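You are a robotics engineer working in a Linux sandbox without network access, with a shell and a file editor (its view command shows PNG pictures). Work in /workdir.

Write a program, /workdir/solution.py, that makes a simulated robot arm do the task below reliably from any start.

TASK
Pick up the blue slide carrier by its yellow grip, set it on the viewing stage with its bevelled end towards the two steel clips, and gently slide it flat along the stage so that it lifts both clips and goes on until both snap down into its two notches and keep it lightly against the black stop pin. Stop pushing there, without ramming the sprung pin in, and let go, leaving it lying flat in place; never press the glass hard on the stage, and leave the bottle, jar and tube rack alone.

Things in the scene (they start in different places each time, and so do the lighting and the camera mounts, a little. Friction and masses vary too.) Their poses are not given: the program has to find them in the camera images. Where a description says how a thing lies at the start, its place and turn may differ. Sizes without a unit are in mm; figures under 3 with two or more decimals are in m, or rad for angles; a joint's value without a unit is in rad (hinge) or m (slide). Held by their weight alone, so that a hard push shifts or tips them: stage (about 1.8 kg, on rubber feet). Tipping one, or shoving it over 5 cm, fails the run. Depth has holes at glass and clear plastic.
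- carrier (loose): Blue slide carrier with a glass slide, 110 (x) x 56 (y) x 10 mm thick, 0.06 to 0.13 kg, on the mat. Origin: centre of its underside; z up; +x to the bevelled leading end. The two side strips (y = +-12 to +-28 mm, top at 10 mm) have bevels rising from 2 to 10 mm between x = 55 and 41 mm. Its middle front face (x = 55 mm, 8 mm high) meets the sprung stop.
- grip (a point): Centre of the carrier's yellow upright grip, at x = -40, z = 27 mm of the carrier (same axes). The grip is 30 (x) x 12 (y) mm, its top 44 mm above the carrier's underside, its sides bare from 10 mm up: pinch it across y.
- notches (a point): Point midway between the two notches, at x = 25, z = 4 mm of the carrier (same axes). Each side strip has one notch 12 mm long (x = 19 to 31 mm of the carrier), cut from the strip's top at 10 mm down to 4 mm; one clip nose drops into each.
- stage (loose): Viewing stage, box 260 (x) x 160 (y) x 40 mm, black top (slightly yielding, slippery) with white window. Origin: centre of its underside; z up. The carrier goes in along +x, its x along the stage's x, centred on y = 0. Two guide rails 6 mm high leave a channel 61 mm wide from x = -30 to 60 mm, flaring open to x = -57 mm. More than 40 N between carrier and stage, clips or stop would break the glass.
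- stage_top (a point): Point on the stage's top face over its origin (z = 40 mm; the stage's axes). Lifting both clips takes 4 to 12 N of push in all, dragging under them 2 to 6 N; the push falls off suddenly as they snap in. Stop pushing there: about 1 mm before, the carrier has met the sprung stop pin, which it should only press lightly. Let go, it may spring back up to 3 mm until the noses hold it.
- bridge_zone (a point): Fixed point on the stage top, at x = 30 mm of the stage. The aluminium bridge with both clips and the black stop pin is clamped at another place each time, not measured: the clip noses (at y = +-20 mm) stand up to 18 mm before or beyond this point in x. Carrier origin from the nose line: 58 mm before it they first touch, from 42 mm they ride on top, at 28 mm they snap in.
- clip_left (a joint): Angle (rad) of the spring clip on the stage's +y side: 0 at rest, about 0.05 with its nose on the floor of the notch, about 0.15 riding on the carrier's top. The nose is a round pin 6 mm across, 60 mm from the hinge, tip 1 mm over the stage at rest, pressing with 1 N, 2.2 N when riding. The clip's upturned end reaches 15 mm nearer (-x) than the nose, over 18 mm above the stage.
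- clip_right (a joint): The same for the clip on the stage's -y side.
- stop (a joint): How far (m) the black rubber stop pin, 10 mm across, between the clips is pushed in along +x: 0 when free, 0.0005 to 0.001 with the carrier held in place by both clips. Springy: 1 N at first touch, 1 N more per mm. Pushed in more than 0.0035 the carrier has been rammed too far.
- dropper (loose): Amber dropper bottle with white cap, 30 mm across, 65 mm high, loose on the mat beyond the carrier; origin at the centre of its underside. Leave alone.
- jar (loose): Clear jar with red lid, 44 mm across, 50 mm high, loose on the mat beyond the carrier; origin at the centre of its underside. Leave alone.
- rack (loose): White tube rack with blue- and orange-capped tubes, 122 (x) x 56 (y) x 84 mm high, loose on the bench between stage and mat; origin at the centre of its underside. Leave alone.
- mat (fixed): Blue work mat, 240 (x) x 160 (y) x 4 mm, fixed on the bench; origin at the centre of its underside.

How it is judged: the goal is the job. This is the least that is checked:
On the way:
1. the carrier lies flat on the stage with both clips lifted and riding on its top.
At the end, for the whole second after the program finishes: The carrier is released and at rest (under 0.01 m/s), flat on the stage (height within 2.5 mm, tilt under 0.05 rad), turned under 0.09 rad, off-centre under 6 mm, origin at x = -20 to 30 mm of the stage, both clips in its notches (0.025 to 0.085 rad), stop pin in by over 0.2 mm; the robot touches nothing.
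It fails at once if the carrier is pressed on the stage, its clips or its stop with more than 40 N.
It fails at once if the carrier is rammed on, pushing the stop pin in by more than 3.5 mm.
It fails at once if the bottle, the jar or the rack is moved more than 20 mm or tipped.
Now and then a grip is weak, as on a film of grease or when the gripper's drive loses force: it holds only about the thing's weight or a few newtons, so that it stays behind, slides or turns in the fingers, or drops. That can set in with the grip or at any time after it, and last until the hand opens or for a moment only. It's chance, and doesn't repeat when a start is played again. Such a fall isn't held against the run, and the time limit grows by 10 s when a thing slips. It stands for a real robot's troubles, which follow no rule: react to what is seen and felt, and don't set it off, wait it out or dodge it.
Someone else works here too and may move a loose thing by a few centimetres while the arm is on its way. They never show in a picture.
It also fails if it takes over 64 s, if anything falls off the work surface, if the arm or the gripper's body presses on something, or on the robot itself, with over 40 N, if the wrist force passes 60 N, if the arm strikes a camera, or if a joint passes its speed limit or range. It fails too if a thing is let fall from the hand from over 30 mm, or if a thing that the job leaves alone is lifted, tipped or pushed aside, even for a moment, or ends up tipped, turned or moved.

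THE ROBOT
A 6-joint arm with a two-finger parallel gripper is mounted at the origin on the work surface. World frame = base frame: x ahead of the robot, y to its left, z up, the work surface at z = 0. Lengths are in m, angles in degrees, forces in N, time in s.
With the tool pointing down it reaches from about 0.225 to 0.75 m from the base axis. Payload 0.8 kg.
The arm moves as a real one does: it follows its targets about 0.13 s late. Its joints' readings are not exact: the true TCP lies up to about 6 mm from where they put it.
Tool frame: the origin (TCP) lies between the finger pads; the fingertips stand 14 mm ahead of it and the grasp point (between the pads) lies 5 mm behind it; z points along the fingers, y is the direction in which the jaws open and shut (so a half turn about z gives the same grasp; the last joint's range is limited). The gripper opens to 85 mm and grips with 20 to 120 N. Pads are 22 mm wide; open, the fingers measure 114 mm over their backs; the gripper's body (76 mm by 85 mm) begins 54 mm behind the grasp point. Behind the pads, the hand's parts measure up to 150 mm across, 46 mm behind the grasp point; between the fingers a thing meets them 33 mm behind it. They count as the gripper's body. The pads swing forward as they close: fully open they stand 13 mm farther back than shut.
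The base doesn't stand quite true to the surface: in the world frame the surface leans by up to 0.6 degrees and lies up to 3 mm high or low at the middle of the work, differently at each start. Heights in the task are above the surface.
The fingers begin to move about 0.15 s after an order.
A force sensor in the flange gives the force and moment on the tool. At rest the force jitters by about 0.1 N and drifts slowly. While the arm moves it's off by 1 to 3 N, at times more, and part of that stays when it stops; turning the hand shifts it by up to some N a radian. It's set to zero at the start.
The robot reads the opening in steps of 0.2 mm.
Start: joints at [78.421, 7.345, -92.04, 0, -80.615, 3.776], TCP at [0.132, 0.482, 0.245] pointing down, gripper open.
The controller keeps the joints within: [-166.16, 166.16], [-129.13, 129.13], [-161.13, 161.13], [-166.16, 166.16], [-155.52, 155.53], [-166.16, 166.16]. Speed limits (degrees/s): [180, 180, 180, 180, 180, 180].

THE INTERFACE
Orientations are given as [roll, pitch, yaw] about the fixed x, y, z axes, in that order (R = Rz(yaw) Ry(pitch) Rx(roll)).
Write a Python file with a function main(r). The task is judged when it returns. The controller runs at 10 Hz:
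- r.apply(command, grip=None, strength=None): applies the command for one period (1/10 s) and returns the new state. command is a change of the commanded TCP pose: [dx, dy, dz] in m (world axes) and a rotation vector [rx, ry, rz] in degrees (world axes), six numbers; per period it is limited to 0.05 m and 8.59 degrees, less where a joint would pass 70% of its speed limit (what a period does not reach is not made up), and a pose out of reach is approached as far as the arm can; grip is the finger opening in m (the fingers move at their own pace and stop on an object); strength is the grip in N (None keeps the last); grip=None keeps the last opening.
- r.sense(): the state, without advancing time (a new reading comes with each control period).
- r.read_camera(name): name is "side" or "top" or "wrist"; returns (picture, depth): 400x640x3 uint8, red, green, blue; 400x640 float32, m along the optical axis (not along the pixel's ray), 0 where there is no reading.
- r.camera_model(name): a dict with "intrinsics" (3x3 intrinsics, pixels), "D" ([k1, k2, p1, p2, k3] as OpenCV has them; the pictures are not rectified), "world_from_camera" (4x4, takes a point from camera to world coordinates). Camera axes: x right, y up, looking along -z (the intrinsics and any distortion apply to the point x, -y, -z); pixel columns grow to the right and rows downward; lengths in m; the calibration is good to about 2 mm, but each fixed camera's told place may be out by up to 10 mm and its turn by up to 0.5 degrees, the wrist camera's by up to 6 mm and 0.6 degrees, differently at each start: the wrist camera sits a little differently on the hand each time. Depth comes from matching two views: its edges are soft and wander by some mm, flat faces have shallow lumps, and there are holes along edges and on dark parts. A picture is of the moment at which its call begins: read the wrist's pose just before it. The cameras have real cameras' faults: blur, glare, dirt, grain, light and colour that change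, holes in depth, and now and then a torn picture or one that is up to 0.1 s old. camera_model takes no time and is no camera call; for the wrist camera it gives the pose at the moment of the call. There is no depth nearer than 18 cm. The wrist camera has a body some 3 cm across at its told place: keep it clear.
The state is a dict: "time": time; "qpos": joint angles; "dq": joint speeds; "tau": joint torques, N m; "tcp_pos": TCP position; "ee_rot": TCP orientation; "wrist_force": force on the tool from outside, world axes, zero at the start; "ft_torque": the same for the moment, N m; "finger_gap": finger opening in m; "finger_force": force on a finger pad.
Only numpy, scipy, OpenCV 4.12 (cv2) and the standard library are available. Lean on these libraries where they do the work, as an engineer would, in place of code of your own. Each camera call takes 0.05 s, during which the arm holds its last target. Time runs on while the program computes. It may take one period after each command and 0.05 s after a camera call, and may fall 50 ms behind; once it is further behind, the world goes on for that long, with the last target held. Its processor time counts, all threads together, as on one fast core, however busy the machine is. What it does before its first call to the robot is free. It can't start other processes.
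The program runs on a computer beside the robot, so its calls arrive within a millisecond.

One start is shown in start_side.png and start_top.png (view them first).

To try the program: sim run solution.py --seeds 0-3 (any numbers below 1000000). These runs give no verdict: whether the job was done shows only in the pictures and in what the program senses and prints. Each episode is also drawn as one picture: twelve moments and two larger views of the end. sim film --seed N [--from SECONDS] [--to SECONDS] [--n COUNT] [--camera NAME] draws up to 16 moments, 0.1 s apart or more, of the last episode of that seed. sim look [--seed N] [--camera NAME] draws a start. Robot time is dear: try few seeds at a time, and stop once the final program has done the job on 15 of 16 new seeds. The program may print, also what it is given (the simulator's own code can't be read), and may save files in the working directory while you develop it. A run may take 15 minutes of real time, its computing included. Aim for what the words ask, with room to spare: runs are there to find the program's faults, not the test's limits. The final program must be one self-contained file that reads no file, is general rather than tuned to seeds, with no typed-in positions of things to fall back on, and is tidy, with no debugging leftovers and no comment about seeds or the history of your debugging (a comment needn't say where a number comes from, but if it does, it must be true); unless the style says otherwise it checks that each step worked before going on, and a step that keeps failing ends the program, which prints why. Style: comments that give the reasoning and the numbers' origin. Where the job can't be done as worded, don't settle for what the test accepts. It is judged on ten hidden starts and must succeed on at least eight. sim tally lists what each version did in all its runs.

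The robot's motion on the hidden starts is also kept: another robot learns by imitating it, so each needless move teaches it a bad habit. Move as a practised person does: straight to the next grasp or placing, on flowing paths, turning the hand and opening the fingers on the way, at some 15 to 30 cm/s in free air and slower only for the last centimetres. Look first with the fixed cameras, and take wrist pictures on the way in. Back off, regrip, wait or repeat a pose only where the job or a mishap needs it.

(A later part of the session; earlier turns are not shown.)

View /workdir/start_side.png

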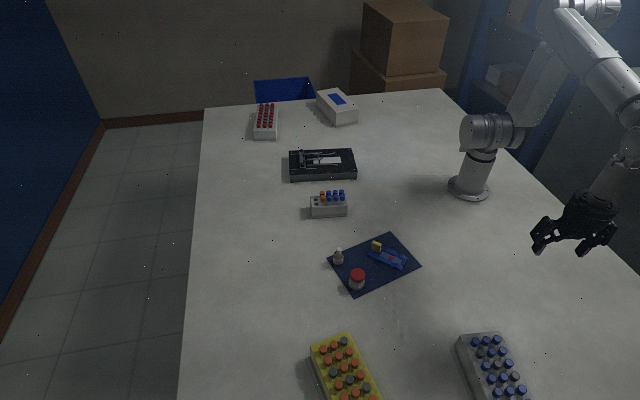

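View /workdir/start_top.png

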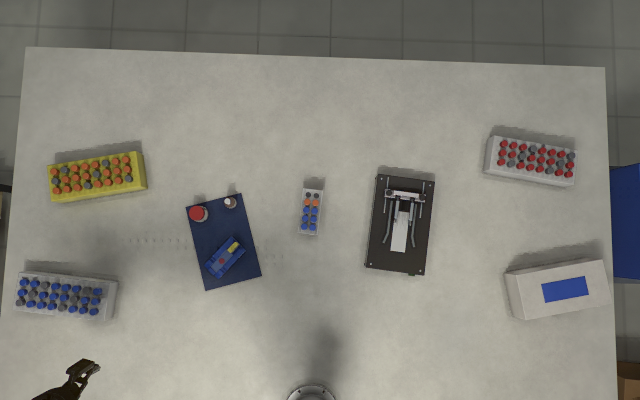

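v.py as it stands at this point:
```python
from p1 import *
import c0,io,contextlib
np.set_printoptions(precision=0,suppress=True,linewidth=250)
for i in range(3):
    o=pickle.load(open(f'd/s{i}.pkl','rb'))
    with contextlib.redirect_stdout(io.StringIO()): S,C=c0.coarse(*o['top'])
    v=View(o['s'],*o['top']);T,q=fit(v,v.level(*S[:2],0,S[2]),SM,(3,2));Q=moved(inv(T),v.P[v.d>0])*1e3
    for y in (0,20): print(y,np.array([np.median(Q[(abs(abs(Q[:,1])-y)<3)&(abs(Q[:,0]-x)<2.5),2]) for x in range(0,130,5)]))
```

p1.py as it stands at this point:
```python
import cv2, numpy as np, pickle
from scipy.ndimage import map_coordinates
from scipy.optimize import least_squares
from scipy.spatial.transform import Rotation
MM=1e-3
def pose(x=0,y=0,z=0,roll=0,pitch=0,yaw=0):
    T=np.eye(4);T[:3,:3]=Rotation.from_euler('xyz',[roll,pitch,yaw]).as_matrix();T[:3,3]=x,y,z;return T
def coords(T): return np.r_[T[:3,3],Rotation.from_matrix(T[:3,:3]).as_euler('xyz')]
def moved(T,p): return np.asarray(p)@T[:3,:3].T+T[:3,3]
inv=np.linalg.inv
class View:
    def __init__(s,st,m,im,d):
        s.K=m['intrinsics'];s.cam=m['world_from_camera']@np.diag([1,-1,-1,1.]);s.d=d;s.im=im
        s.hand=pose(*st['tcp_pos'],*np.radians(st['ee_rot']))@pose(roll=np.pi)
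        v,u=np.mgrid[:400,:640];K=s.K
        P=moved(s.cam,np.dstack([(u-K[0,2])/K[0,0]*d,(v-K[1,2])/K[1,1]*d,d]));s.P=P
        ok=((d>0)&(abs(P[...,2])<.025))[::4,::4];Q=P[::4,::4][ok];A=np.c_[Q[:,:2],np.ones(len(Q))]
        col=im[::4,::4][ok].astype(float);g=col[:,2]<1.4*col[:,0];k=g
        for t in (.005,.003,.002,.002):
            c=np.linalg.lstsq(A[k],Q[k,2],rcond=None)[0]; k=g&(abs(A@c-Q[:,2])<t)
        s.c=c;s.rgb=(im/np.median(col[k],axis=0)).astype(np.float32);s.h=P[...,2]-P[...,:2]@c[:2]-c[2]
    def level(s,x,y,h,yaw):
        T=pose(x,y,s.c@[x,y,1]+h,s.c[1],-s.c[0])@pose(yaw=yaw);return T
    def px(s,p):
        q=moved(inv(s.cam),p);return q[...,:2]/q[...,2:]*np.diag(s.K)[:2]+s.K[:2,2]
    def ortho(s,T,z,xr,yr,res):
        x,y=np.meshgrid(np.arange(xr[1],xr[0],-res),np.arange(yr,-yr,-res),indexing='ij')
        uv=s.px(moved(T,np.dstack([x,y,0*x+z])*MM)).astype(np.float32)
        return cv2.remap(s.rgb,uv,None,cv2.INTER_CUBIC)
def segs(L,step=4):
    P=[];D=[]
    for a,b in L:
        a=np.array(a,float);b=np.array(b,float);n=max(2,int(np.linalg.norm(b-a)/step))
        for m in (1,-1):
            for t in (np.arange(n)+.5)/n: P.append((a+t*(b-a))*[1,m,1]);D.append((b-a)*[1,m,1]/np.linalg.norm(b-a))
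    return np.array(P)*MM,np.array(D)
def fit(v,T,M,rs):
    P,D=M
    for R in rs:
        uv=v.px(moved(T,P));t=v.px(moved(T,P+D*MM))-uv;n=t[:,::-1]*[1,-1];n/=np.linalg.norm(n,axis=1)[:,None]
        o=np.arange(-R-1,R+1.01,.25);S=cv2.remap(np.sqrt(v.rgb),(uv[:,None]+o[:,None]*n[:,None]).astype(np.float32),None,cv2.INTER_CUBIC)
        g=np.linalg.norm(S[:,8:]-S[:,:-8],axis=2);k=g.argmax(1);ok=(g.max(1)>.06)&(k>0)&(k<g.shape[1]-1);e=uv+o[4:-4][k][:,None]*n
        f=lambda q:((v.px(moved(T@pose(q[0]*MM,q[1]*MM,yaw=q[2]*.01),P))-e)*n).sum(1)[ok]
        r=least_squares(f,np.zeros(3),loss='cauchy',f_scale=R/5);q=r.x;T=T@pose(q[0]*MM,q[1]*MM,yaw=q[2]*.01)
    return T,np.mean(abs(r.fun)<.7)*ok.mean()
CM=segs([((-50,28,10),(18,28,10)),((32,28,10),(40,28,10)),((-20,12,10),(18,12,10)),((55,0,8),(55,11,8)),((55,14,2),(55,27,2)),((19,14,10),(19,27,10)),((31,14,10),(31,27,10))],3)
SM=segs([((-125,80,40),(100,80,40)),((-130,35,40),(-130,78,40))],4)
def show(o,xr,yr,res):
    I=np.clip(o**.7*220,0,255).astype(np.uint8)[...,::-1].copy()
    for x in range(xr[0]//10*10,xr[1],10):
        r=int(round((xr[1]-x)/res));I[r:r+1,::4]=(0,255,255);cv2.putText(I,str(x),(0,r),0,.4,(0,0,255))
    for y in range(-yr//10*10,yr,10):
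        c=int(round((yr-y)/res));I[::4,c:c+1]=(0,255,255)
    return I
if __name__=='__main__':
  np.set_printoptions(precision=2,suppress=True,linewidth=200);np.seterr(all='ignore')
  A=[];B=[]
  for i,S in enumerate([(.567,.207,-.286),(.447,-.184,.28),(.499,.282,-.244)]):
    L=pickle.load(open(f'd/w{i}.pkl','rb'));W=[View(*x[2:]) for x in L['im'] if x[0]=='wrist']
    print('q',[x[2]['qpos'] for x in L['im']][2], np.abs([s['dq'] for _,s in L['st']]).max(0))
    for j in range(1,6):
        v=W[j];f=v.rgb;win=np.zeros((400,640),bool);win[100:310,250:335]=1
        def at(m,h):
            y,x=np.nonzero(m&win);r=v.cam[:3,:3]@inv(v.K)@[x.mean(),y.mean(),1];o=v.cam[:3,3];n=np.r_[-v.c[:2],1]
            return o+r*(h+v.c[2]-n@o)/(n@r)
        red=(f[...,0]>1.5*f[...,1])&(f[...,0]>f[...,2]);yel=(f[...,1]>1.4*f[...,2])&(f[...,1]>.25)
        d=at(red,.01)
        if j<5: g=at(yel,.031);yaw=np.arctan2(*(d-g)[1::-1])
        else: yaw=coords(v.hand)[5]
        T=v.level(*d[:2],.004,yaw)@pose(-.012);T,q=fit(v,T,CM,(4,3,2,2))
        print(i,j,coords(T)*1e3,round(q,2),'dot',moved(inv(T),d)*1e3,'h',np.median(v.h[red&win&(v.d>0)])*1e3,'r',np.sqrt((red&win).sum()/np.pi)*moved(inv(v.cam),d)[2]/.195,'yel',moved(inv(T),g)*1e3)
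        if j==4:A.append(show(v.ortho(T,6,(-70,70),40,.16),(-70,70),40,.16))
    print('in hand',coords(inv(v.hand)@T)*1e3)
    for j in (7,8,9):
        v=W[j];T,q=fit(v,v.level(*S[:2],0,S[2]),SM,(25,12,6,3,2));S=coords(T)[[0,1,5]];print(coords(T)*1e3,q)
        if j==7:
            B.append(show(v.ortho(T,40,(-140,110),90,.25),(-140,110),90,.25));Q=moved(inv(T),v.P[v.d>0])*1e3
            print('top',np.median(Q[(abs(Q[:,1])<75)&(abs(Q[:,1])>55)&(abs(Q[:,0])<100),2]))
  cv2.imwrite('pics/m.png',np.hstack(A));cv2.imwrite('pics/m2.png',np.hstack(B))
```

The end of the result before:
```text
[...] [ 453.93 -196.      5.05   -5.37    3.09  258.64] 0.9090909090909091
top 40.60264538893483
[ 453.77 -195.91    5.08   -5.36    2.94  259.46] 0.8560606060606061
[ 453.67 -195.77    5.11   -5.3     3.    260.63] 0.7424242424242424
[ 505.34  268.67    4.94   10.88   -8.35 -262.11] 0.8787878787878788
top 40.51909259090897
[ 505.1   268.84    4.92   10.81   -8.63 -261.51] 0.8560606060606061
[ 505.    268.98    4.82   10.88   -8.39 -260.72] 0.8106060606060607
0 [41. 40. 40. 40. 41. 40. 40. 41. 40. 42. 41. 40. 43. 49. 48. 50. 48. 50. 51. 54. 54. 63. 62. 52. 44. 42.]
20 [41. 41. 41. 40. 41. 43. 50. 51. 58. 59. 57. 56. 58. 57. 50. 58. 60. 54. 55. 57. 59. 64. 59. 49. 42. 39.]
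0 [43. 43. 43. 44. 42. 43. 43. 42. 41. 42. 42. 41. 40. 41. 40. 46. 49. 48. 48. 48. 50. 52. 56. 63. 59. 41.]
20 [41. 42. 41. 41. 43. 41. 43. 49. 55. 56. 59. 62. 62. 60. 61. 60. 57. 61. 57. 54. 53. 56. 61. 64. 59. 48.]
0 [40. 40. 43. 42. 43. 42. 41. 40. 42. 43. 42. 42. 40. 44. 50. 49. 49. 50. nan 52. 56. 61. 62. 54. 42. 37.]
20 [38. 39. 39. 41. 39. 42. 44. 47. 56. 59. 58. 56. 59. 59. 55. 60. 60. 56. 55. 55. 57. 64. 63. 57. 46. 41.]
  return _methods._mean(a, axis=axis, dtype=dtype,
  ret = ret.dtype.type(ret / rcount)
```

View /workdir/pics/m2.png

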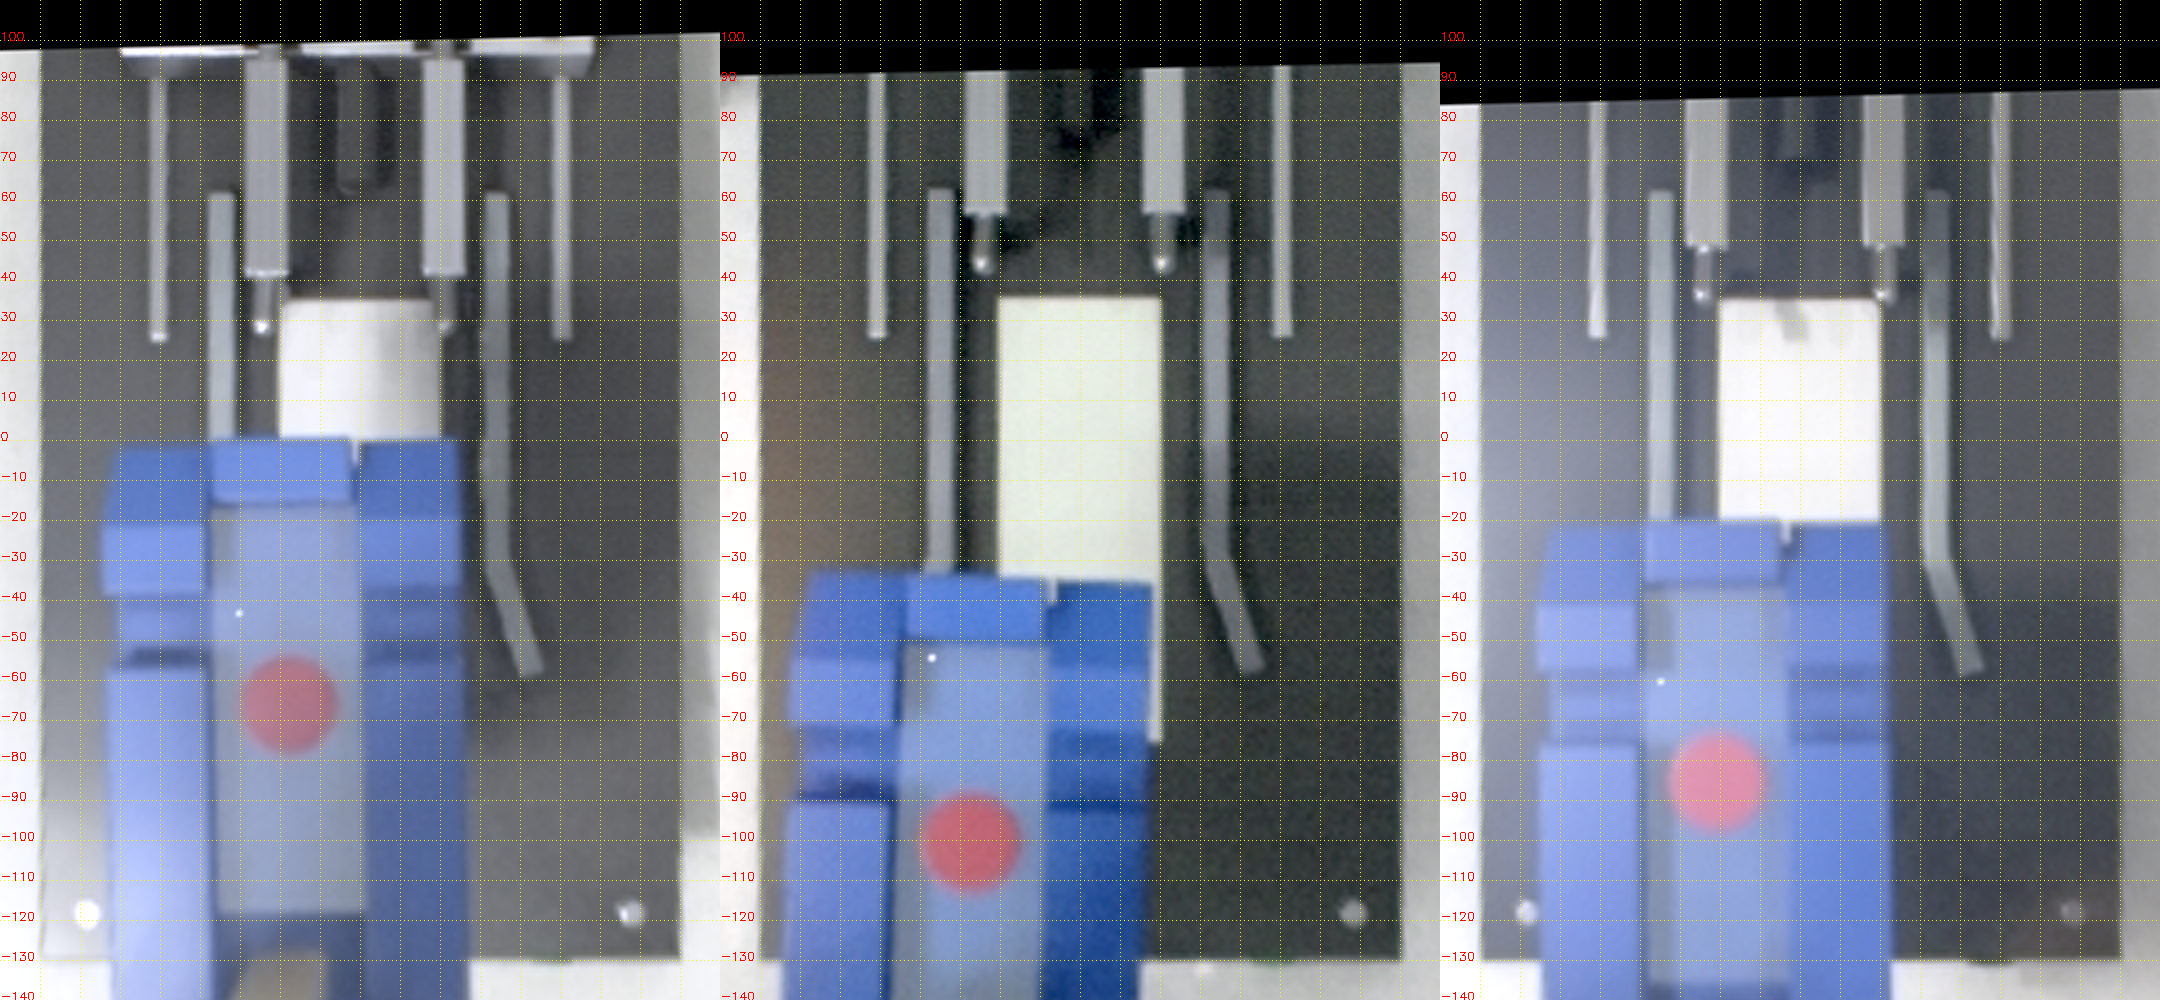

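```bash
cd /workdir; cat > a_see.py <<'E'
"""Seat the slide carrier under the two clips of the viewing stage.

The top camera says roughly where carrier and stage are.  Everything fine comes from
the wrist camera: it measures the carrier in the hand and the stage under the hand, so
the errors of its mount and of the joint readings cancel.  The wrist force tells when
the carrier touches down and when the clips snap in.

Units are m, rad, N and s, except for the object models, which are written in mm.
The "hand" frame is the tool frame turned over so that its z points up.  The carrier
is held with its axes along the hand's, which puts the camera over its leading end.
"""
from collections import deque
from itertools import count, product

import cv2
import numpy as np
from scipy.ndimage import gaussian_filter1d
from scipy.optimize import least_squares
from scipy.spatial.transform import Rotation

MM = 1e-3
X, Y, Z, ROLL, PITCH, YAW = range(6)
inv, norm = np.linalg.inv, np.linalg.norm
cv2.setNumThreads(1)  # the time of all threads counts, and the pictures are small


# ---------------------------------------------------------------------- geometry

def pose(x=0.0, y=0.0, z=0.0, roll=0.0, pitch=0.0, yaw=0.0):
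    frame = np.eye(4)
    frame[:3, :3] = Rotation.from_euler("xyz", [roll, pitch, yaw]).as_matrix()
    frame[:3, 3] = x, y, z
    return frame


def coords(frame, near_yaw=0.0):
    """The six numbers of a pose, with the yaw within half a turn of near_yaw."""
    six = np.r_[frame[:3, 3], Rotation.from_matrix(frame[:3, :3]).as_euler("xyz")]
    six[YAW] = near_yaw + (six[YAW] - near_yaw + np.pi) % (2 * np.pi) - np.pi
    return six


def transform(frame, points):
    return np.asarray(points) @ frame[:3, :3].T + frame[:3, 3]


def grid(xs, ys, z):
    """Model points (given in mm) on a level grid, indexed [x, y]."""
    x, y = np.meshgrid(xs, ys, indexing="ij")
    return np.dstack([x, y, np.full(x.shape, z)]) * MM


def edge_model(segments, spacing):
    """Points along edges and their mirror images in y, with direction and polarity.

    A segment is (from, to, polarity): polarity is +1 if, seen from above, its left
    side is the brighter one, -1 if its right side is, and 0 if that depends on light.
    """
    points, directions, polarities = [], [], []
    for (start, end, polarity), side in product(segments, (1, -1)):
        start, end = np.array([start, end], float) * [1, side, 1]
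        length = norm(end - start)
        n = max(1, round(length / spacing))
        points += [start + (end - start) * (i + 0.5) / n for i in range(n)]
        directions += [(end - start) / length] * n
        polarities += [polarity * side] * n
    return np.array(points) * MM, np.array(directions), np.array(polarities)


# ------------------------------------------------------------------------ models
# Sizes are the task's, but for the glass and its red specimen spot, the window, the
# rails' width and the clips' blades, which were measured in wrist pictures.

SPOT = np.array([12, 0, 5.5]) * MM
SPOT_RADIUS = 8 * MM
GRIP = np.array([-40, 0, 27]) * MM
GRIP_TOP = 44 * MM
FRONT = np.array([55, 0, 0]) * MM
CARRIER_BOX = np.array(list(product((-58, 58), (-31, 31), (0, 10)))) * MM  # 3 mm spare
STRIP_TOPS = grid(np.arange(-45, 15, 3), (-23, -20, -17, 17, 20, 23), 10).reshape(-1, 3)
SPOT_RIM = [(SPOT + SPOT_RADIUS * np.array([np.cos(a), np.sin(a), 0])) / MM
            for a in np.linspace(0, np.pi, 13)]
CARRIER_EDGES = edge_model([
    ((-36, 28, 10), (18, 28, 10), 0), ((32, 28, 10), (40, 28, 10), 0),    # sides
    ((42, 28, 9.4), (54, 28, 2.6), 0),
    ((55, 0, 8), (55, 10, 8), 0), ((55, 14, 2), (55, 27, 2), 0),          # front
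    ((19, 14, 10), (19, 26, 10), 0), ((31, 14, 10), (31, 26, 10), 0),     # notches
    ((-19, 12, 10), (17, 12, 10), 0), ((-21, 0, 5), (-21, 9, 5), 0),      # glass
    *[(a, b, 0) for a, b in zip(SPOT_RIM, SPOT_RIM[1:])]], spacing=2.5)

STAGE_SIZE = np.array([260, 160]) * MM
STAGE_TOP = 40 * MM
STAGE_EDGES = edge_model([
    ((-126, 80, 40), (126, 80, 40), 1), ((-130, 20, 40), (-130, 77, 40), 1),  # outline
    ((-73, 20, 40), (10, 20, 40), -1), ((35, 0, 40), (35, 12, 40), 1),        # window
    ((-28, 30.5, 46), (58, 30.5, 46), 1), ((-28, 36.5, 46), (58, 36.5, 46), -1),  # rails
], spacing=3)
BLADE_TOP = 62          # mm, stage frame: top of a resting clip's blade, 10 mm wide
BLADE_TO_NOSE = 0 * MM


# ------------------------------------------------------------------------ seeing

class View:
    """One picture, with the bench's plane and with colours relative to the bench's."""

    def __init__(self, arm, camera, previous=None):
        self.hand = hand_pose(arm.r.sense())
        model = arm.r.camera_model(camera)
        picture, self.depth = arm.r.read_camera(camera)
        self.K, self.D = np.array(model["intrinsics"]), np.array(model["D"])
        self.camera = model["world_from_camera"] @ np.diag([1.0, -1, -1, 1])  # OpenCV axes
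        bench = self._fit_bench(picture)
        if bench is None and previous is None:
            raise Failure(f"the {camera} camera does not show the bench")
        self.bench, self.white = bench or (previous.bench, previous.white)
        self.rgb = picture.astype(np.float32) / self.white

    def _fit_bench(self, picture):
        pixels = np.mgrid[3:picture.shape[1]:6, 3:picture.shape[0]:6].reshape(2, -1).T
        points = self.points(pixels)
        near = np.abs(points[:, Z]) < 25 * MM  # room for all lean and calibration errors
        if near.sum() < 300:
            return None
        points, colours = points[near], picture[pixels[near, 1], pixels[near, 0]]
        pale = keep = colours[:, 0] >= 0.55 * np.percentile(colours[:, 0], 80)  # not the mat
        terms = np.c_[points[:, :2], np.ones(len(points))]
        for tolerance in (6 * MM, 3 * MM, 2 * MM, 2 * MM):
            plane = np.linalg.lstsq(terms[keep], points[keep, Z], rcond=None)[0]
            keep = pale & (np.abs(terms @ plane - points[:, Z]) < tolerance)
        if keep.sum() < 200:
            return None
        white = np.maximum(np.median(colours[keep], axis=0), 1).astype(np.float32)
        return pose(z=plane[2], roll=plane[1], pitch=-plane[0]), white

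    def _rays(self, pixels):
        flat = cv2.undistortPoints(np.array(pixels, float).reshape(-1, 1, 2), self.K, self.D)
        return np.c_[flat[:, 0], np.ones(len(flat))] @ self.camera[:3, :3].T

    def points(self, pixels):
        """World points that the depth gives for these pixels, NaN where it has none."""
        pixels = np.rint(pixels).astype(int)
        inside = self.shows(pixels)
        depth = np.zeros(len(pixels))
        depth[inside] = self.depth[pixels[inside, 1], pixels[inside, 0]]
        depth[depth == 0] = np.nan
        return self.camera[:3, 3] + self._rays(pixels) * depth[:, None]

    def on_plane(self, pixel, frame, z):
        """Where a pixel's ray meets the plane at height z of a frame, in that frame."""
        eye = transform(inv(frame), self.camera[:3, 3])
        ray = self._rays(pixel)[0] @ frame[:3, :3]
        return eye + ray * (z - eye[Z]) / ray[Z]

    def project(self, frame, points):
        local = transform(inv(self.camera) @ frame, points)
        local[..., Z] = np.maximum(local[..., Z], MM)  # behind the lens: far off the picture
        pixels = cv2.projectPoints(local.reshape(-1, 3), np.zeros(3), np.zeros(3),
                                   self.K, self.D)[0]
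        return pixels.reshape(*local.shape[:-1], 2)

    def shows(self, pixels, border=0):
        size = np.array(self.depth.shape[::-1])
        return np.all((pixels >= border) & (pixels <= size - 1 - border), axis=-1)

    def colours(self, pixels):
        """Colours at a two-dimensional array of pixels."""
        return cv2.remap(self.rgb, pixels.astype(np.float32), None, cv2.INTER_CUBIC,
                         borderMode=cv2.BORDER_REPLICATE).clip(0)

    def unhidden(self, pixels, carrier):
        """Which pixels are in the picture and not covered by the carrier."""
        free = np.ones(self.depth.shape, np.uint8)
        if carrier is not None:
            outline = cv2.convexHull(self.project(carrier, CARRIER_BOX).astype(np.int32))
            cv2.fillConvexPoly(free, outline, 0)
        where = pixels.astype(np.float32).reshape(len(pixels), -1, 2)
        return cv2.remap(free, where, None, cv2.INTER_NEAREST).reshape(pixels.shape[:-1]) > 0


def blobs(mask, smallest):
    """The pixels (column, row) of each connected patch of at least that many."""
    _, labels, stats, _ = cv2.connectedComponentsWithStats(mask.astype(np.uint8))
    for label, (x, y, width, height, area) in enumerate(stats):
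        if label and area >= smallest:
            yield np.argwhere(labels[y:y + height, x:x + width] == label)[:, ::-1] + (x, y)


def redness(rgb):
    return (rgb[..., 0] - rgb[..., 1:].max(-1)) / (rgb.max(-1) + 0.05)


def blueness(rgb):
    return redness(rgb[..., ::-1])


def fit_edges(view, frame, model, reaches, free=(X, Y, YAW), behind=None):
    """Move a model's edges onto the picture's, searching `reach` pixels in each round.

    Returns the pose and the share of the visible edge points that were matched.
    """
    points, directions, polarity = model
    units = np.eye(6)[list(free)] * [MM, MM, MM, 0.02, 0.02, 0.02]  # each about a pixel
    share = 0.0
    for reach in reaches:
        pixels = view.project(frame, points)
        along = view.project(frame, points + directions * MM) - pixels
        left = along[:, ::-1] * [1, -1] / (norm(along, axis=1)[:, None] + 1e-9)
        offsets = np.arange(-reach - 1, reach + 1.1, 0.25)
        # Contrast over two pixels; the square root evens out shade and glare.
        profile = np.sqrt(view.colours(pixels[:, None] + offsets[:, None] * left[:, None]) + 0.1)
        rise = profile[:, 8:] - profile[:, :-8]
        contrast = np.where(polarity[:, None], polarity[:, None] * rise.sum(2), norm(rise, axis=2))
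        best = contrast.argmax(1)
        visible = view.shows(pixels, reach + 1) & view.unhidden(pixels, behind)
        found = visible & (contrast.max(1) > 0.04) & (best > 0) & (best < contrast.shape[1] - 1)
        if found.sum() < 25:
            return frame, 0.0
        edges = (pixels + offsets[4:-4][best, None] * left)[found]

        def misses(change):
            drawn = view.project(frame @ pose(*change @ units), points[found])
            return np.r_[((drawn - edges) * left[found]).sum(1), 0.03 * change]

        result = least_squares(misses, np.zeros(len(free)), loss="cauchy", f_scale=reach / 4,
                               ftol=1e-3, max_nfev=8)
        frame = frame @ pose(*result.x @ units)
        share = np.sum(np.abs(result.fun[:-len(free)]) < 1) / visible.sum()
    return frame, share


def find_spot(view, around, reach):
    """Centre of the red patch nearest to a pixel, or None."""
    left, top = np.maximum(around - reach, 0).astype(int)
    patch = view.rgb[top:top + 2 * reach, left:left + 2 * reach]
    if not patch.size:
        return None
    red = redness(cv2.blur(patch, (3, 3)))
    centres = [b.mean(0) + (left, top) for b in blobs(red > 0.1, 6)]
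    return min(centres, key=lambda centre: norm(centre - around), default=None)


def rest_on_support(view, carrier):
    """Correct a carrier's height, and its tilt if it clearly leans, from the depth."""
    seen = transform(inv(carrier), view.points(view.project(carrier, STRIP_TOPS)))
    above = seen[:, Z] - STRIP_TOPS[:, Z]
    good = np.abs(above) < 15 * MM
    if good.mean() < 0.6:
        return carrier
    terms = np.c_[seen[good, :2], np.ones(good.sum())]
    plane = least_squares(lambda p: terms @ p - above[good], np.zeros(3), jac=lambda p: terms.copy(),
                          loss="soft_l1", f_scale=MM, max_nfev=10).x
    six = coords(inv(view.bench) @ carrier @ pose(z=plane[2], roll=plane[1], pitch=-plane[0]))
    if norm(six[[ROLL, PITCH]]) < 0.045:  # lying on a 6 mm rail would tilt it more
        centre = np.r_[terms.mean(0)[:2], np.median(seen[good, Z])]
        six[Z] = transform(inv(view.bench) @ carrier, centre)[Z] - STRIP_TOPS[0, Z]
        six[[ROLL, PITCH]] = 0
    return view.bench @ pose(*six)


def search_carrier(view, height=None):
    """Rough pose of the upright carrier: a yellow patch with a red spot 52 mm from it
    and blue strips on both sides.  Its height over the bench is from depth if not given."""
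    hsv = cv2.cvtColor(cv2.blur(view.rgb, (2, 2)), cv2.COLOR_RGB2HSV)
    yaws = np.radians(np.arange(0, 360, 3))
    turns = Rotation.from_euler("z", yaws).as_matrix()
    probes = np.einsum("aij,nj->ani", turns, np.vstack([SPOT, STRIP_TOPS[1::9]]) - GRIP)
    best, best_score = None, 0.0
    for blob in blobs(cv2.inRange(hsv, (33, 0.25, 0.22), (85, 1, 99)), 15):
        base = height
        if base is None:
            heights = transform(inv(view.bench), view.points(blob))[:, Z]
            if np.isfinite(heights).sum() < 8:
                continue
            base = np.nanpercentile(heights, 75) - GRIP_TOP
        grip = view.on_plane(blob.mean(0), view.bench, base + GRIP[Z])
        area = len(blob) * (transform(inv(view.camera) @ view.bench, grip)[Z] / view.K[0, 0]) ** 2
        if base < -15 * MM or not 120 < area / MM ** 2 < 2500:  # its faces: 360 to 1020 mm2
            continue
        colours = view.colours(view.project(view.bench, grip + probes))
        red = gaussian_filter1d(redness(colours[:, 0]), 1.5, mode="wrap")
        blue = np.mean(blueness(colours[:, 1:]) > 0.1, axis=1)
        score = (red + 0.05) * (blue > 0.6)
        if score.max() > best_score:
            best_score = score.max()
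            best = view.bench @ pose(*grip, yaw=yaws[score.argmax()]) @ pose(*-GRIP)
    return best


def fit_carrier(view, guess, reach=20):
    """Exact pose of a carrier that lies in the plane of the guess, or None."""
    spot = find_spot(view, view.project(guess, SPOT), reach)
    if spot is None:
        return None
    guess = guess @ pose(*view.on_plane(spot, guess, SPOT[Z]) - SPOT)
    carrier, share = fit_edges(view, guess, CARRIER_EDGES, (4, 2, 1.5))
    return carrier if share > 0.5 else None


def fit_held(view, held):
    """Pose of the carrier in the hand, near `held`; between the flat pads it can only
    slide and pitch.  Also returns how well it fits."""
    carrier, share = fit_edges(view, view.hand @ held, CARRIER_EDGES, (4, 2), (X, Y, Z, PITCH))
    return inv(view.hand) @ carrier, share


def search_held(view, held):
    """Pose in the hand of a carrier that may have swung far in the fingers, or None."""
    spot = find_spot(view, view.project(view.hand @ held, SPOT), 60)
    if spot is None:
        return None
    fits = []
    for pitch in np.radians([-8, 8, 24, 40, 56]):  # it hangs freely at about 60 degrees
        guess = pose(z=-4 * MM, pitch=pitch) @ held
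        expected = transform(guess, SPOT)
        shift = view.on_plane(spot, view.hand, expected[Z])[X] - expected[X]
        if abs(shift) < 25 * MM:  # any farther and the grip would have left the pads
            fits.append(fit_held(view, pose(x=shift) @ guess))
    found, share = max(fits, key=lambda fit: fit[1], default=(None, 0))
    return found if share > 0.5 else None


def search_stage(view):
    """Rough pose of the stage from above: a slab of its size, with the bridge at +x."""
    rows, columns = view.depth[::2, ::2].shape
    pixels = 2 * np.mgrid[:rows, :columns][::-1].reshape(2, -1).T
    points = transform(inv(view.bench), view.points(pixels)).reshape(rows, columns, 3)
    height = points[..., Z]
    # A vote among neighbours fills the black top's holes; an opening of about 80 mm
    # then removes the narrower tube rack, should it stand close by.
    votes = np.where(np.isnan(height), 0.01, np.where((height > 0.02) & (height < 0.08), 1, -1))
    slabs = cv2.morphologyEx((cv2.GaussianBlur(votes, (0, 0), 1.5) > 0).astype(np.uint8),
                             cv2.MORPH_OPEN, cv2.getStructuringElement(cv2.MORPH_ELLIPSE, (15, 15)))
    for blob in blobs(slabs, 400):
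        slab = points[blob[:, 1], blob[:, 0]]
        slab = slab[slab[:, Z] > 0.02]
        bridge = slab[slab[:, Z] > STAGE_TOP + 13 * MM]
        if len(bridge) < 10 or abs(np.median(slab[:, Z]) - STAGE_TOP) > 8 * MM:
            continue
        centre, size, angle = cv2.minAreaRect(slab[:, :2].astype(np.float32))
        if np.abs(sorted(size, reverse=True) - STAGE_SIZE).max() < 30 * MM:
            yaw = np.radians(angle if size[0] > size[1] else angle + 90)
            if (np.median(bridge[:, :2], axis=0) - centre) @ [np.cos(yaw), np.sin(yaw)] < 0:
                yaw += np.pi
            return view.bench @ pose(*centre, yaw=yaw)
    return None


def match_stage(view, guess, carrier):
    """Find the stage's dark top and white window within 7 cm and 20 degrees of a guess."""
    cell, margin = 4, 72
    plan = grid(np.arange(-150 - margin, 151 + margin, cell),
                np.arange(-98 - margin, 99 + margin, cell), STAGE_TOP / MM)
    pixels = view.project(guess, plan)
    grey = np.where(view.unhidden(pixels, carrier), view.colours(pixels).mean(2).clip(0, 0.8), 0.4)
    pad = margin // cell
    x, y = plan[pad:-pad, pad:-pad, :2].transpose(2, 0, 1) / MM
    bright = ((abs(x) > 130) | (abs(y) > 80) | (abs(x + 20) < 55) & (abs(y) < 20)).astype(np.float32)
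    template = bright - cv2.GaussianBlur(bright, (0, 0), 2)  # edges only: glare is smooth
    middle = (np.array(template.shape[::-1]) - 1) / 2
    matches = []
    for degrees in range(-20, 21, 2):
        turned = cv2.warpAffine(template, cv2.getRotationMatrix2D(middle, degrees, 1),
                                template.shape[::-1])
        scores = cv2.matchTemplate(grey.astype(np.float32), turned, cv2.TM_CCOEFF)
        _, score, _, (column, row) = cv2.minMaxLoc(scores)
        matches.append((score, row - pad, column - pad, degrees))
    _, row, column, degrees = max(matches)
    return guess @ pose(row * cell * MM, column * cell * MM, yaw=np.radians(degrees))


def fit_stage(view, guess, carrier):
    """Exact pose of the stage, even if it has been moved from the guess, or None."""
    guess = view.bench @ pose(*coords(inv(view.bench) @ guess) * [1, 1, 0, 0, 0, 1])
    guess = match_stage(view, guess, carrier)
    stage, share = fit_edges(view, guess, STAGE_EDGES, (5, 2), behind=carrier)
    return stage if share > 0.55 else None


def find_noses(view, stage):
    """Stage x of the resting clips' noses, from the square ends of their blades, or None.

    Only a blade's outer shoulder is used: it is seen against the black top, clear of the
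    window and of the thin upturned end.  The two clips must agree.
    """
    step = 0.25
    xs = np.arange(2, 58, step)  # the noses stand at 30 +- 18 mm
    ends = []
    for side in (1, -1):
        pixels = view.project(stage, grid(xs, side * np.arange(22.5, 24.6, 0.5), BLADE_TOP))
        grey = np.sqrt(view.colours(pixels).mean(2) + 0.1)
        sharp = np.median(gaussian_filter1d(grey, 0.7 / step, axis=0, order=1), axis=1)
        broad = np.median(gaussian_filter1d(grey, 3.0 / step, axis=0, order=1), axis=1)
        score = sharp.clip(0) * broad.clip(0) * view.shows(pixels, 3).all(1)
        if sharp[score.argmax()] / step < 0.015:
            return None
        ends.append(xs[score.argmax()] * MM)
    return np.mean(ends) + BLADE_TO_NOSE if np.ptp(ends) < 2 * MM else None


# ------------------------------------------------------------------------ moving

PERIOD = 0.1
SPEED = 0.28            # in free air
BRAKING = 0.5           # m/s2; leaves 5 cm/s for the last centimetre
ACCELERATION = 0.9      # m/s2
TURN_RADIUS = 0.2       # a turn counts as its arc at this radius: 80 degrees/s at SPEED
WRIST_RANGE = np.radians(163)  # the last joint's limit, less 3 degrees


class Failure(Exception):
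    """The job cannot be finished."""


class Mishap(Exception):
    """A step went wrong in a way that a fresh grasp can mend."""


def hand_pose(state):
    return pose(*state["tcp_pos"], *np.radians(state["ee_rot"])) @ pose(roll=np.pi)


def approach_speed(distance):
    """Speed from which the arm brakes smoothly within the distance."""
    ease = BRAKING * 0.13  # the last millimetres fade out at the pace of the arm's lag
    return min(SPEED, np.sqrt(2 * BRAKING * distance + ease ** 2) - ease)


class Arm:
    """Keeps the commanded hand pose (six numbers, yaw not wrapped) and moves it."""

    def __init__(self, r):
        self.r = r
        self.state = r.sense()
        joints = np.radians(self.state["qpos"])
        # With the hand pointing down its yaw is the first joint less the last.
        self.target = coords(self.hand, joints[0] - joints[5])
        # The TCP lies a little beside the plane in which the arm unfolds.
        self.sideways = self.target[:2] @ [np.sin(joints[0]), -np.cos(joints[0])]
        self.velocity = np.zeros(6)
        self.forces = deque([np.zeros(3)], maxlen=4)

    @property
    def hand(self):
        return hand_pose(self.state)

    @property
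    def gap(self):
        return self.state["finger_gap"]

    def heading(self, frame):
        """The first joint's angle with the hand there: the middle of the yaw's range."""
        x, y = frame[:2, 3]
        return np.arctan2(y, x) + np.arcsin(self.sideways / np.hypot(x, y))

    def step(self, velocity=np.zeros(6), grip=None, strength=None):
        goal = self.target + velocity * PERIOD
        turn = Rotation.from_euler("xyz", goal[3:]) * Rotation.from_euler("xyz", self.target[3:]).inv()
        self.state = self.r.apply(np.r_[velocity[:3] * PERIOD, turn.as_rotvec(degrees=True)],
                                  grip=grip, strength=strength)
        self.forces.append(np.array(self.state["wrist_force"]))
        # The arm trails its target by about this step and a fifth of the one before.
        # Whatever else it is off by (sag, a step cut short) is taken into the books.
        off = coords(self.hand, goal[YAW]) - goal + (0.97 * velocity + 0.2 * self.velocity) * PERIOD
        scale = np.r_[1, 1, 1, [TURN_RADIUS] * 3]
        slow = max(norm(velocity * scale), norm(self.velocity * scale)) < 0.04
        self.target = goal + 0.5 * off * (slow or norm(off * scale) > 10 * MM)
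        self.velocity = velocity

    def way_to(self, goal):
        """Length of the level part of a move, turning included."""
        return np.hypot(norm((goal - self.target)[:2]), TURN_RADIUS * norm((goal - self.target)[3:]))

    def glide(self, goal, cruise, **fingers):
        """One period along an arch: up to the cruising height, over, and down on the goal.

        It is a field, not a fixed path, so the goal may change as pictures come in.
        """
        way, height = self.way_to(goal), self.target[Z]
        # The descent is a parabola: 10 cm up at 10 cm away, still 3 cm up at 1 cm.
        level = min(max(cruise, goal[Z]), goal[Z] + np.sqrt(0.1 * max(way - 1.5 * MM, 0)))
        if way < 8 * MM:  # not worth climbing again for
            level = min(level, max(height, goal[Z]))
        climb = level - height
        clear = np.interp(climb, (0.02, 0.06), (1, 0))  # set off only when nearly high enough
        wanted = (goal - self.target) * clear * approach_speed(way) / max(way, 1e-9)
        wanted[Z] = np.sign(climb) * approach_speed(abs(climb))
        scale = np.r_[1, 1, 1, [TURN_RADIUS] * 3]
        wanted /= max(1, norm(wanted * scale) / SPEED)
        change = wanted - self.velocity
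        change /= max(1, norm(change * scale) / (ACCELERATION * PERIOD))
        self.step(self.velocity + change, **fingers)

    def at(self, goal, tolerance):
        return max(self.way_to(goal), abs(goal[Z] - self.target[Z])) < tolerance

    def move_fingers(self, opening, strength=None):
        """Open or close, and return as soon as the fingers have got there or grip."""
        for _ in range(12):
            self.step(grip=opening, strength=strength)
            gripping = strength and self.state["finger_force"] > 0.8 * strength
            if gripping or abs(self.gap - opening) < 5 * MM:
                return
E
cat > b_cal.py <<'E'

OPENING=.045
GRASP=pose(GRIP[X],0,31*MM)
def main(r):
    arm=Arm(r); v=View(arm,'top'); C=search_carrier(v); S=search_stage(v)
    h=.004; yaw=arm.heading(C)
    for k in count():
        G=C@GRASP; g=coords(G,yaw); hd=arm.heading(G); yaw=g[YAW]=np.clip(g[YAW],hd-WRIST_RANGE,hd+WRIST_RANGE)
        if arm.at(g,MM): break
        arm.glide(g,.15,grip=OPENING)
        if k%3==0 and arm.way_to(g)<.08:
            v=View(arm,'wrist',v); c=search_carrier(v,h)
            if c is not None: c=fit_carrier(v,rest_on_support(v,c))
            if c is not None: C=c
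            print('C',arm.target.round(3),None if c is None else (coords(c)*1e3).round(1))
    arm.move_fingers(0,60)
    v=View(arm,'wrist',v); C=fit_carrier(v,C@pose(*GRIP)@pose(yaw=coords(inv(C)@v.hand)[YAW])@pose(*-GRIP)); held=inv(v.hand)@C
    print('held',(coords(held)*1e3).round(1)); N=[]
    for k in count():
        G=S@pose(-.075,0,STAGE_TOP+.002)@inv(held); g=coords(G,arm.heading(G))
        if arm.at(g,.5*MM): break
        arm.glide(g,.15)
        if k%3==0:
            v=View(arm,'wrist',v); hh,q=fit_held(v,held); print('  h',(coords(inv(held)@hh)*1e3).round(1),round(q,2))
            if arm.way_to(g)<.08:
                s=fit_stage(v,S,v.hand@held)
                if s is not None: S=s; n=find_noses(v,S); N+=[n] if n else []
                print('S',arm.target.round(3),None if s is None else ((coords(s)*1e3).round(1),n))
    f0=np.mean(arm.forces,axis=0); touched=False; nose=np.median(N); first=None
    for k in range(220):
        F=(arm.forces[-1]-f0)@S[:3,:3]; c=coords(inv(S)@arm.hand@held); t=coords(inv(S)@pose(*arm.target)@held)
        touched|=F[Z]>1.8; d=nose-t[X]
        if first is None and d<.064 and F[X]<-3: first=c[X]
        if first is not None and t[X]>first+.0305 or d<.022: break
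        vx=0 if not touched else .03 if d>.068 else .006 if d>.054 else .012 if d>.037 else .004
        vel=np.r_[S[:3,:3]@[vx,-2*t[Y],np.clip((F[Z]-3)*.0008,-.004,.004) if touched else -.004],0,0,0]
        print('%.2f d %.2f y %.2f z %.2f'%(arm.state['time'],(nose-c[X])*1e3,c[Y]*1e3,c[Z]*1e3-40),F.round(1),(arm.state['ft_torque']@S[:3,:3]).round(2))
        arm.step(vel)
        if k%8==0 and d>.037: v=View(arm,'wrist',v)
    for k in range(3): arm.step(); print((nose-coords(inv(S)@arm.hand@held)[X])*1e3,((arm.forces[-1]-f0)@S[:3,:3]).round(1))
    def rep():
        v2=View(arm,'wrist',v); c=fit_carrier(v2,C); s=fit_stage(v2,S,C); print('final',nose*1e3,(coords(inv(s)@c)*1e3).round(1),(coords(inv(S)@c)*1e3).round(1))
    C=arm.hand@held; rep(); arm.move_fingers(.04); rep()
    g=arm.target+[0,0,.06,0,0,0]
    while not arm.at(g,MM): arm.glide(g,0)
    rep()
E
cat > rec.py <<'E'


_main=main
class _Rec:
    def __init__(s,r): s.r=r; s.L=[]
    def sense(s): return s.r.sense()
    def camera_model(s,n): return s.r.camera_model(n)
    def apply(s,c,grip=None,strength=None):
        o=s.r.apply(c,grip=grip,strength=strength); s.L.append(('a',np.array(c),grip,o)); return o
    def read_camera(s,n):
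        st=s.r.sense(); m=s.r.camera_model(n); o=s.r.read_camera(n); s.L.append(('c',n,st,m,o)); return o
def main(r):
    import pickle,traceback
    np.set_printoptions(suppress=True,linewidth=200)
    R=_Rec(r)
    try: _main(R)
    except Exception: print(traceback.format_exc())
    finally:
        k=int(abs(R.L[0][3]['world_from_camera'][0,3])*1e7); print('file',k); pickle.dump(R.L,open(f'd/t{k}.pkl','wb'))
E
cat > go.sh <<'E'
#!/bin/bash
# usage: go.sh seeds files...
s=$1; shift; cat "$@" rec.py > dev.py; sim run dev.py --seeds $s > last.log; cat last.log >> all.log
awk '/^seed [0-9]+:/{s=$2+0} /^ +file /{print "mv d/t"$2".pkl d/r"s".pkl"}' last.log | sh; grep -vE "^ +file |printed:" last.log | sed 's/(forces smoothed.*limit)//'
E
chmod +x go.sh
cat > t.py <<'E'
from a_see import *
import pickle,time
np.set_printoptions(precision=1,suppress=True,linewidth=200)
class F:
    def __init__(s,st,m,im,d): s.r=s; s.sense=lambda:st; s.camera_model=lambda n:m; s.read_camera=lambda n:(im,d)
f=lambda T:None if T is None else coords(T)*1e3
for i in range(8):
    o=pickle.load(open(f'd/s{i}.pkl','rb'));t=time.time();v=View(F(o['s'],*o['top']),'top');print(f(search_carrier(v)),f(search_stage(v)),time.time()-t)
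for i in range(3):
    L=pickle.load(open(f'd/w{i}.pkl','rb'));S=search_stage(View(F(*L['im'][0][2:]),''));W=[x for x in L['im'] if x[0]=='wrist']
    for j in range(1,10):
        t=time.time();v=View(F(*W[j][2:]),'');t1=time.time()-t
        if j<5: c=search_carrier(v,.004);C=fit_carrier(v,rest_on_support(v,c));print(f(c),f(C),end='')
        elif j==5: C=fit_carrier(v,C@pose(*GRIP)@pose(yaw=coords(inv(C)@v.hand)[YAW])@pose(*-GRIP));held=inv(v.hand)@C;print('held',f(held),end='')
        else:
            h,q=fit_held(v,held);print(f(inv(held)@h),round(q,2),end='')
            if j>6: s=fit_stage(v,S,v.hand@held);print(f(s),find_noses(v,s),end='')
        print(' t %.3f %.3f'%(t1,time.time()-t))
E
python3 t.py
```

```text
[  620.1  -171.3     3.6    -7.5    -1.9 -3089.2] [ 566.5  206.5    4.4    6.4    4.3 -293.3] 0.03486037254333496
[ 491.8  160.4    1.4    9.8   -8.9 1727.8] [ 446.9 -183.2   -3.9   10.     8.7  277.7] 0.021456003189086914
[ 599.8 -288.     1.5   -9.7   -1.8 2408.6] [ 498.1  283.4    6.1    9.3   -3.1 -230. ] 0.021470308303833008
[  578.1    82.2     3.5     5.      6.9 -2827.4] [ 519.7 -307.6    4.8   -2.9   -8.1   25. ] 0.021172285079956055
[ 533.8 -166.    -3.5   -0.4    9.4  104.7] [ 543.3  245.8   -4.5   -3.6    8.7 -234.7] 0.020369529724121094
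[655.1  94.9  -3.3   8.   -4.2 575.9] [ 526.2 -278.9   -8.9    8.7    2.2 -152.8] 0.020805835723876953
[ 606.  -255.2   11.    -6.1    5.2 -209.4] [547.6 142.8   6.5  -5.3   6.  -70.2] 0.03205156326293945
[ 554.3  160.2    2.9  -12.3   -3.6 1885. ] [ 490.4 -135.8   -2.6    8.8   -9.3 -155.4] 0.017270803451538086
[  622.9  -171.8    12.      7.4    12.8 -3089.2] [  620.2  -172.     11.9     7.8    12.5 -3057.7] t 0.003 0.015
[  623.2  -171.2    11.9     7.2    12.9 -3089.2] [  619.8  -171.6    11.7     7.6    12.7 -3057.9] t 0.003 0.015
[  622.   -171.     11.8     7.2    13.1 -3089.2] [  619.5  -171.2    11.5     7.6    12.9 -3059.9] t 0.003 0.014
[  622.   -171.     11.8     7.2    12.4 -3089.2] [  619.3  -170.8    11.8     7.6    12.1 -3058.5] t 0.003 0.015
held [ 38.1  -1.8 -24.5   7.6  11.5   8.8] t 0.002 0.012
[ 0.2 -0.3  0.2 -0.  -1.9  0. ] 0.89 t 0.003 0.010
[0.1 0.1 0.8 0.  3.6 0. ] 0.93[ 557.8  201.8   10.3   21.    -5.6 -301.3] 0.034375 t 0.003 0.035
[ 0.1  0.1  0.6 -0.  -3.1  0. ] 0.94[ 557.6  201.5   10.3   20.9   -5.6 -301.2] 0.03475 t 0.003 0.034
[  0.3   0.1  -0.8   0.  -28.1   0. ] 0.86[ 557.4  201.3   10.2   21.1   -5.6 -300.7] 0.034625 t 0.003 0.035
[ 500.5  139.7    8.3   -1.3    1.4 1727.9] [ 500.1  143.     8.3   -1.3    1.4 1726.9] t 0.004 0.017
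[ 499.5  140.     8.4   -1.3    1.3 1727.9] [ 499.9  143.1    8.4   -1.3    1.3 1726.2] t 0.003 0.015
[ 499.3  140.     8.4   -1.3    1.4 1727.9] [ 499.8  143.3    8.5   -1.3    1.4 1725.1] t 0.003 0.013
[ 500.4  141.     8.4   -1.5    1.4 1675.5] [ 499.6  143.4    8.4   -1.4    1.4 1725.4] t 0.002 0.014
held [ 23.    2.3 -28.4  -0.5   1.2 -52.9] t 0.003 0.011
[ 0.   0.1  0.6  0.  14.5  0. ] 0.94 t 0.003 0.008
[ 0.3 -0.3  1.4  0.  -8.1  0. ] 0.89[ 454.1 -195.8    5.1   -5.4    3.1  259.1] 0.04725 t 0.003 0.034
[ 0.2 -0.3  1.2 -0.  -5.8  0. ] 0.86[ 453.9 -195.8    5.1   -5.3    3.1  259.2] 0.047625 t 0.003 0.034
[ 0.2 -0.3  1.3 -0.  -3.2  0. ] 0.93[ 453.8 -195.7    5.1   -5.4    2.9  260.8] 0.04775 t 0.003 0.035
[ 598.2 -294.7    4.8  -12.8    8.4 2460.9] [ 597.  -291.5    4.9  -12.8    8.4 2459.5] t 0.004 0.017
[ 598.9 -293.     4.7  -13.1    8.1 2408.5] [ 596.6 -291.4    4.8  -12.7    8.7 2459.7] t 0.003 0.016
[ 598.4 -293.1    4.7  -13.2    8.2 2408.5] [ 596.3 -291.4    4.6  -12.7    8.9 2460.7] t 0.003 0.016
[ 597.8 -293.3    4.6  -13.4    8.2 2408.5] [ 595.9 -291.7    4.6  -12.9    8.9 2458.3] t 0.003 0.014
held [ 36.   -1.6 -31.5 -13.7   7.1  -3.7] t 0.002 0.010
[ 0.2 -0.2  0.9 -0.  -3.6  0. ] 0.88 t 0.003 0.009
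[ 0.1  0.   1.2  0.  -8.2  0. ] 0.98[ 505.5  268.7    5.    10.8   -8.5 -261.5] 0.040125 t 0.003 0.032
[ 0.1  0.   1.  -0.  -5.7  0. ] 0.98[ 505.4  268.9    4.9   11.    -8.3 -261. ] 0.039875 t 0.003 0.034
[ 0.   0.   0.9  0.  -1.   0. ] 0.95[ 505.2  269.     4.9   10.9   -8.5 -260.5] 0.04 t 0.003 0.033
```

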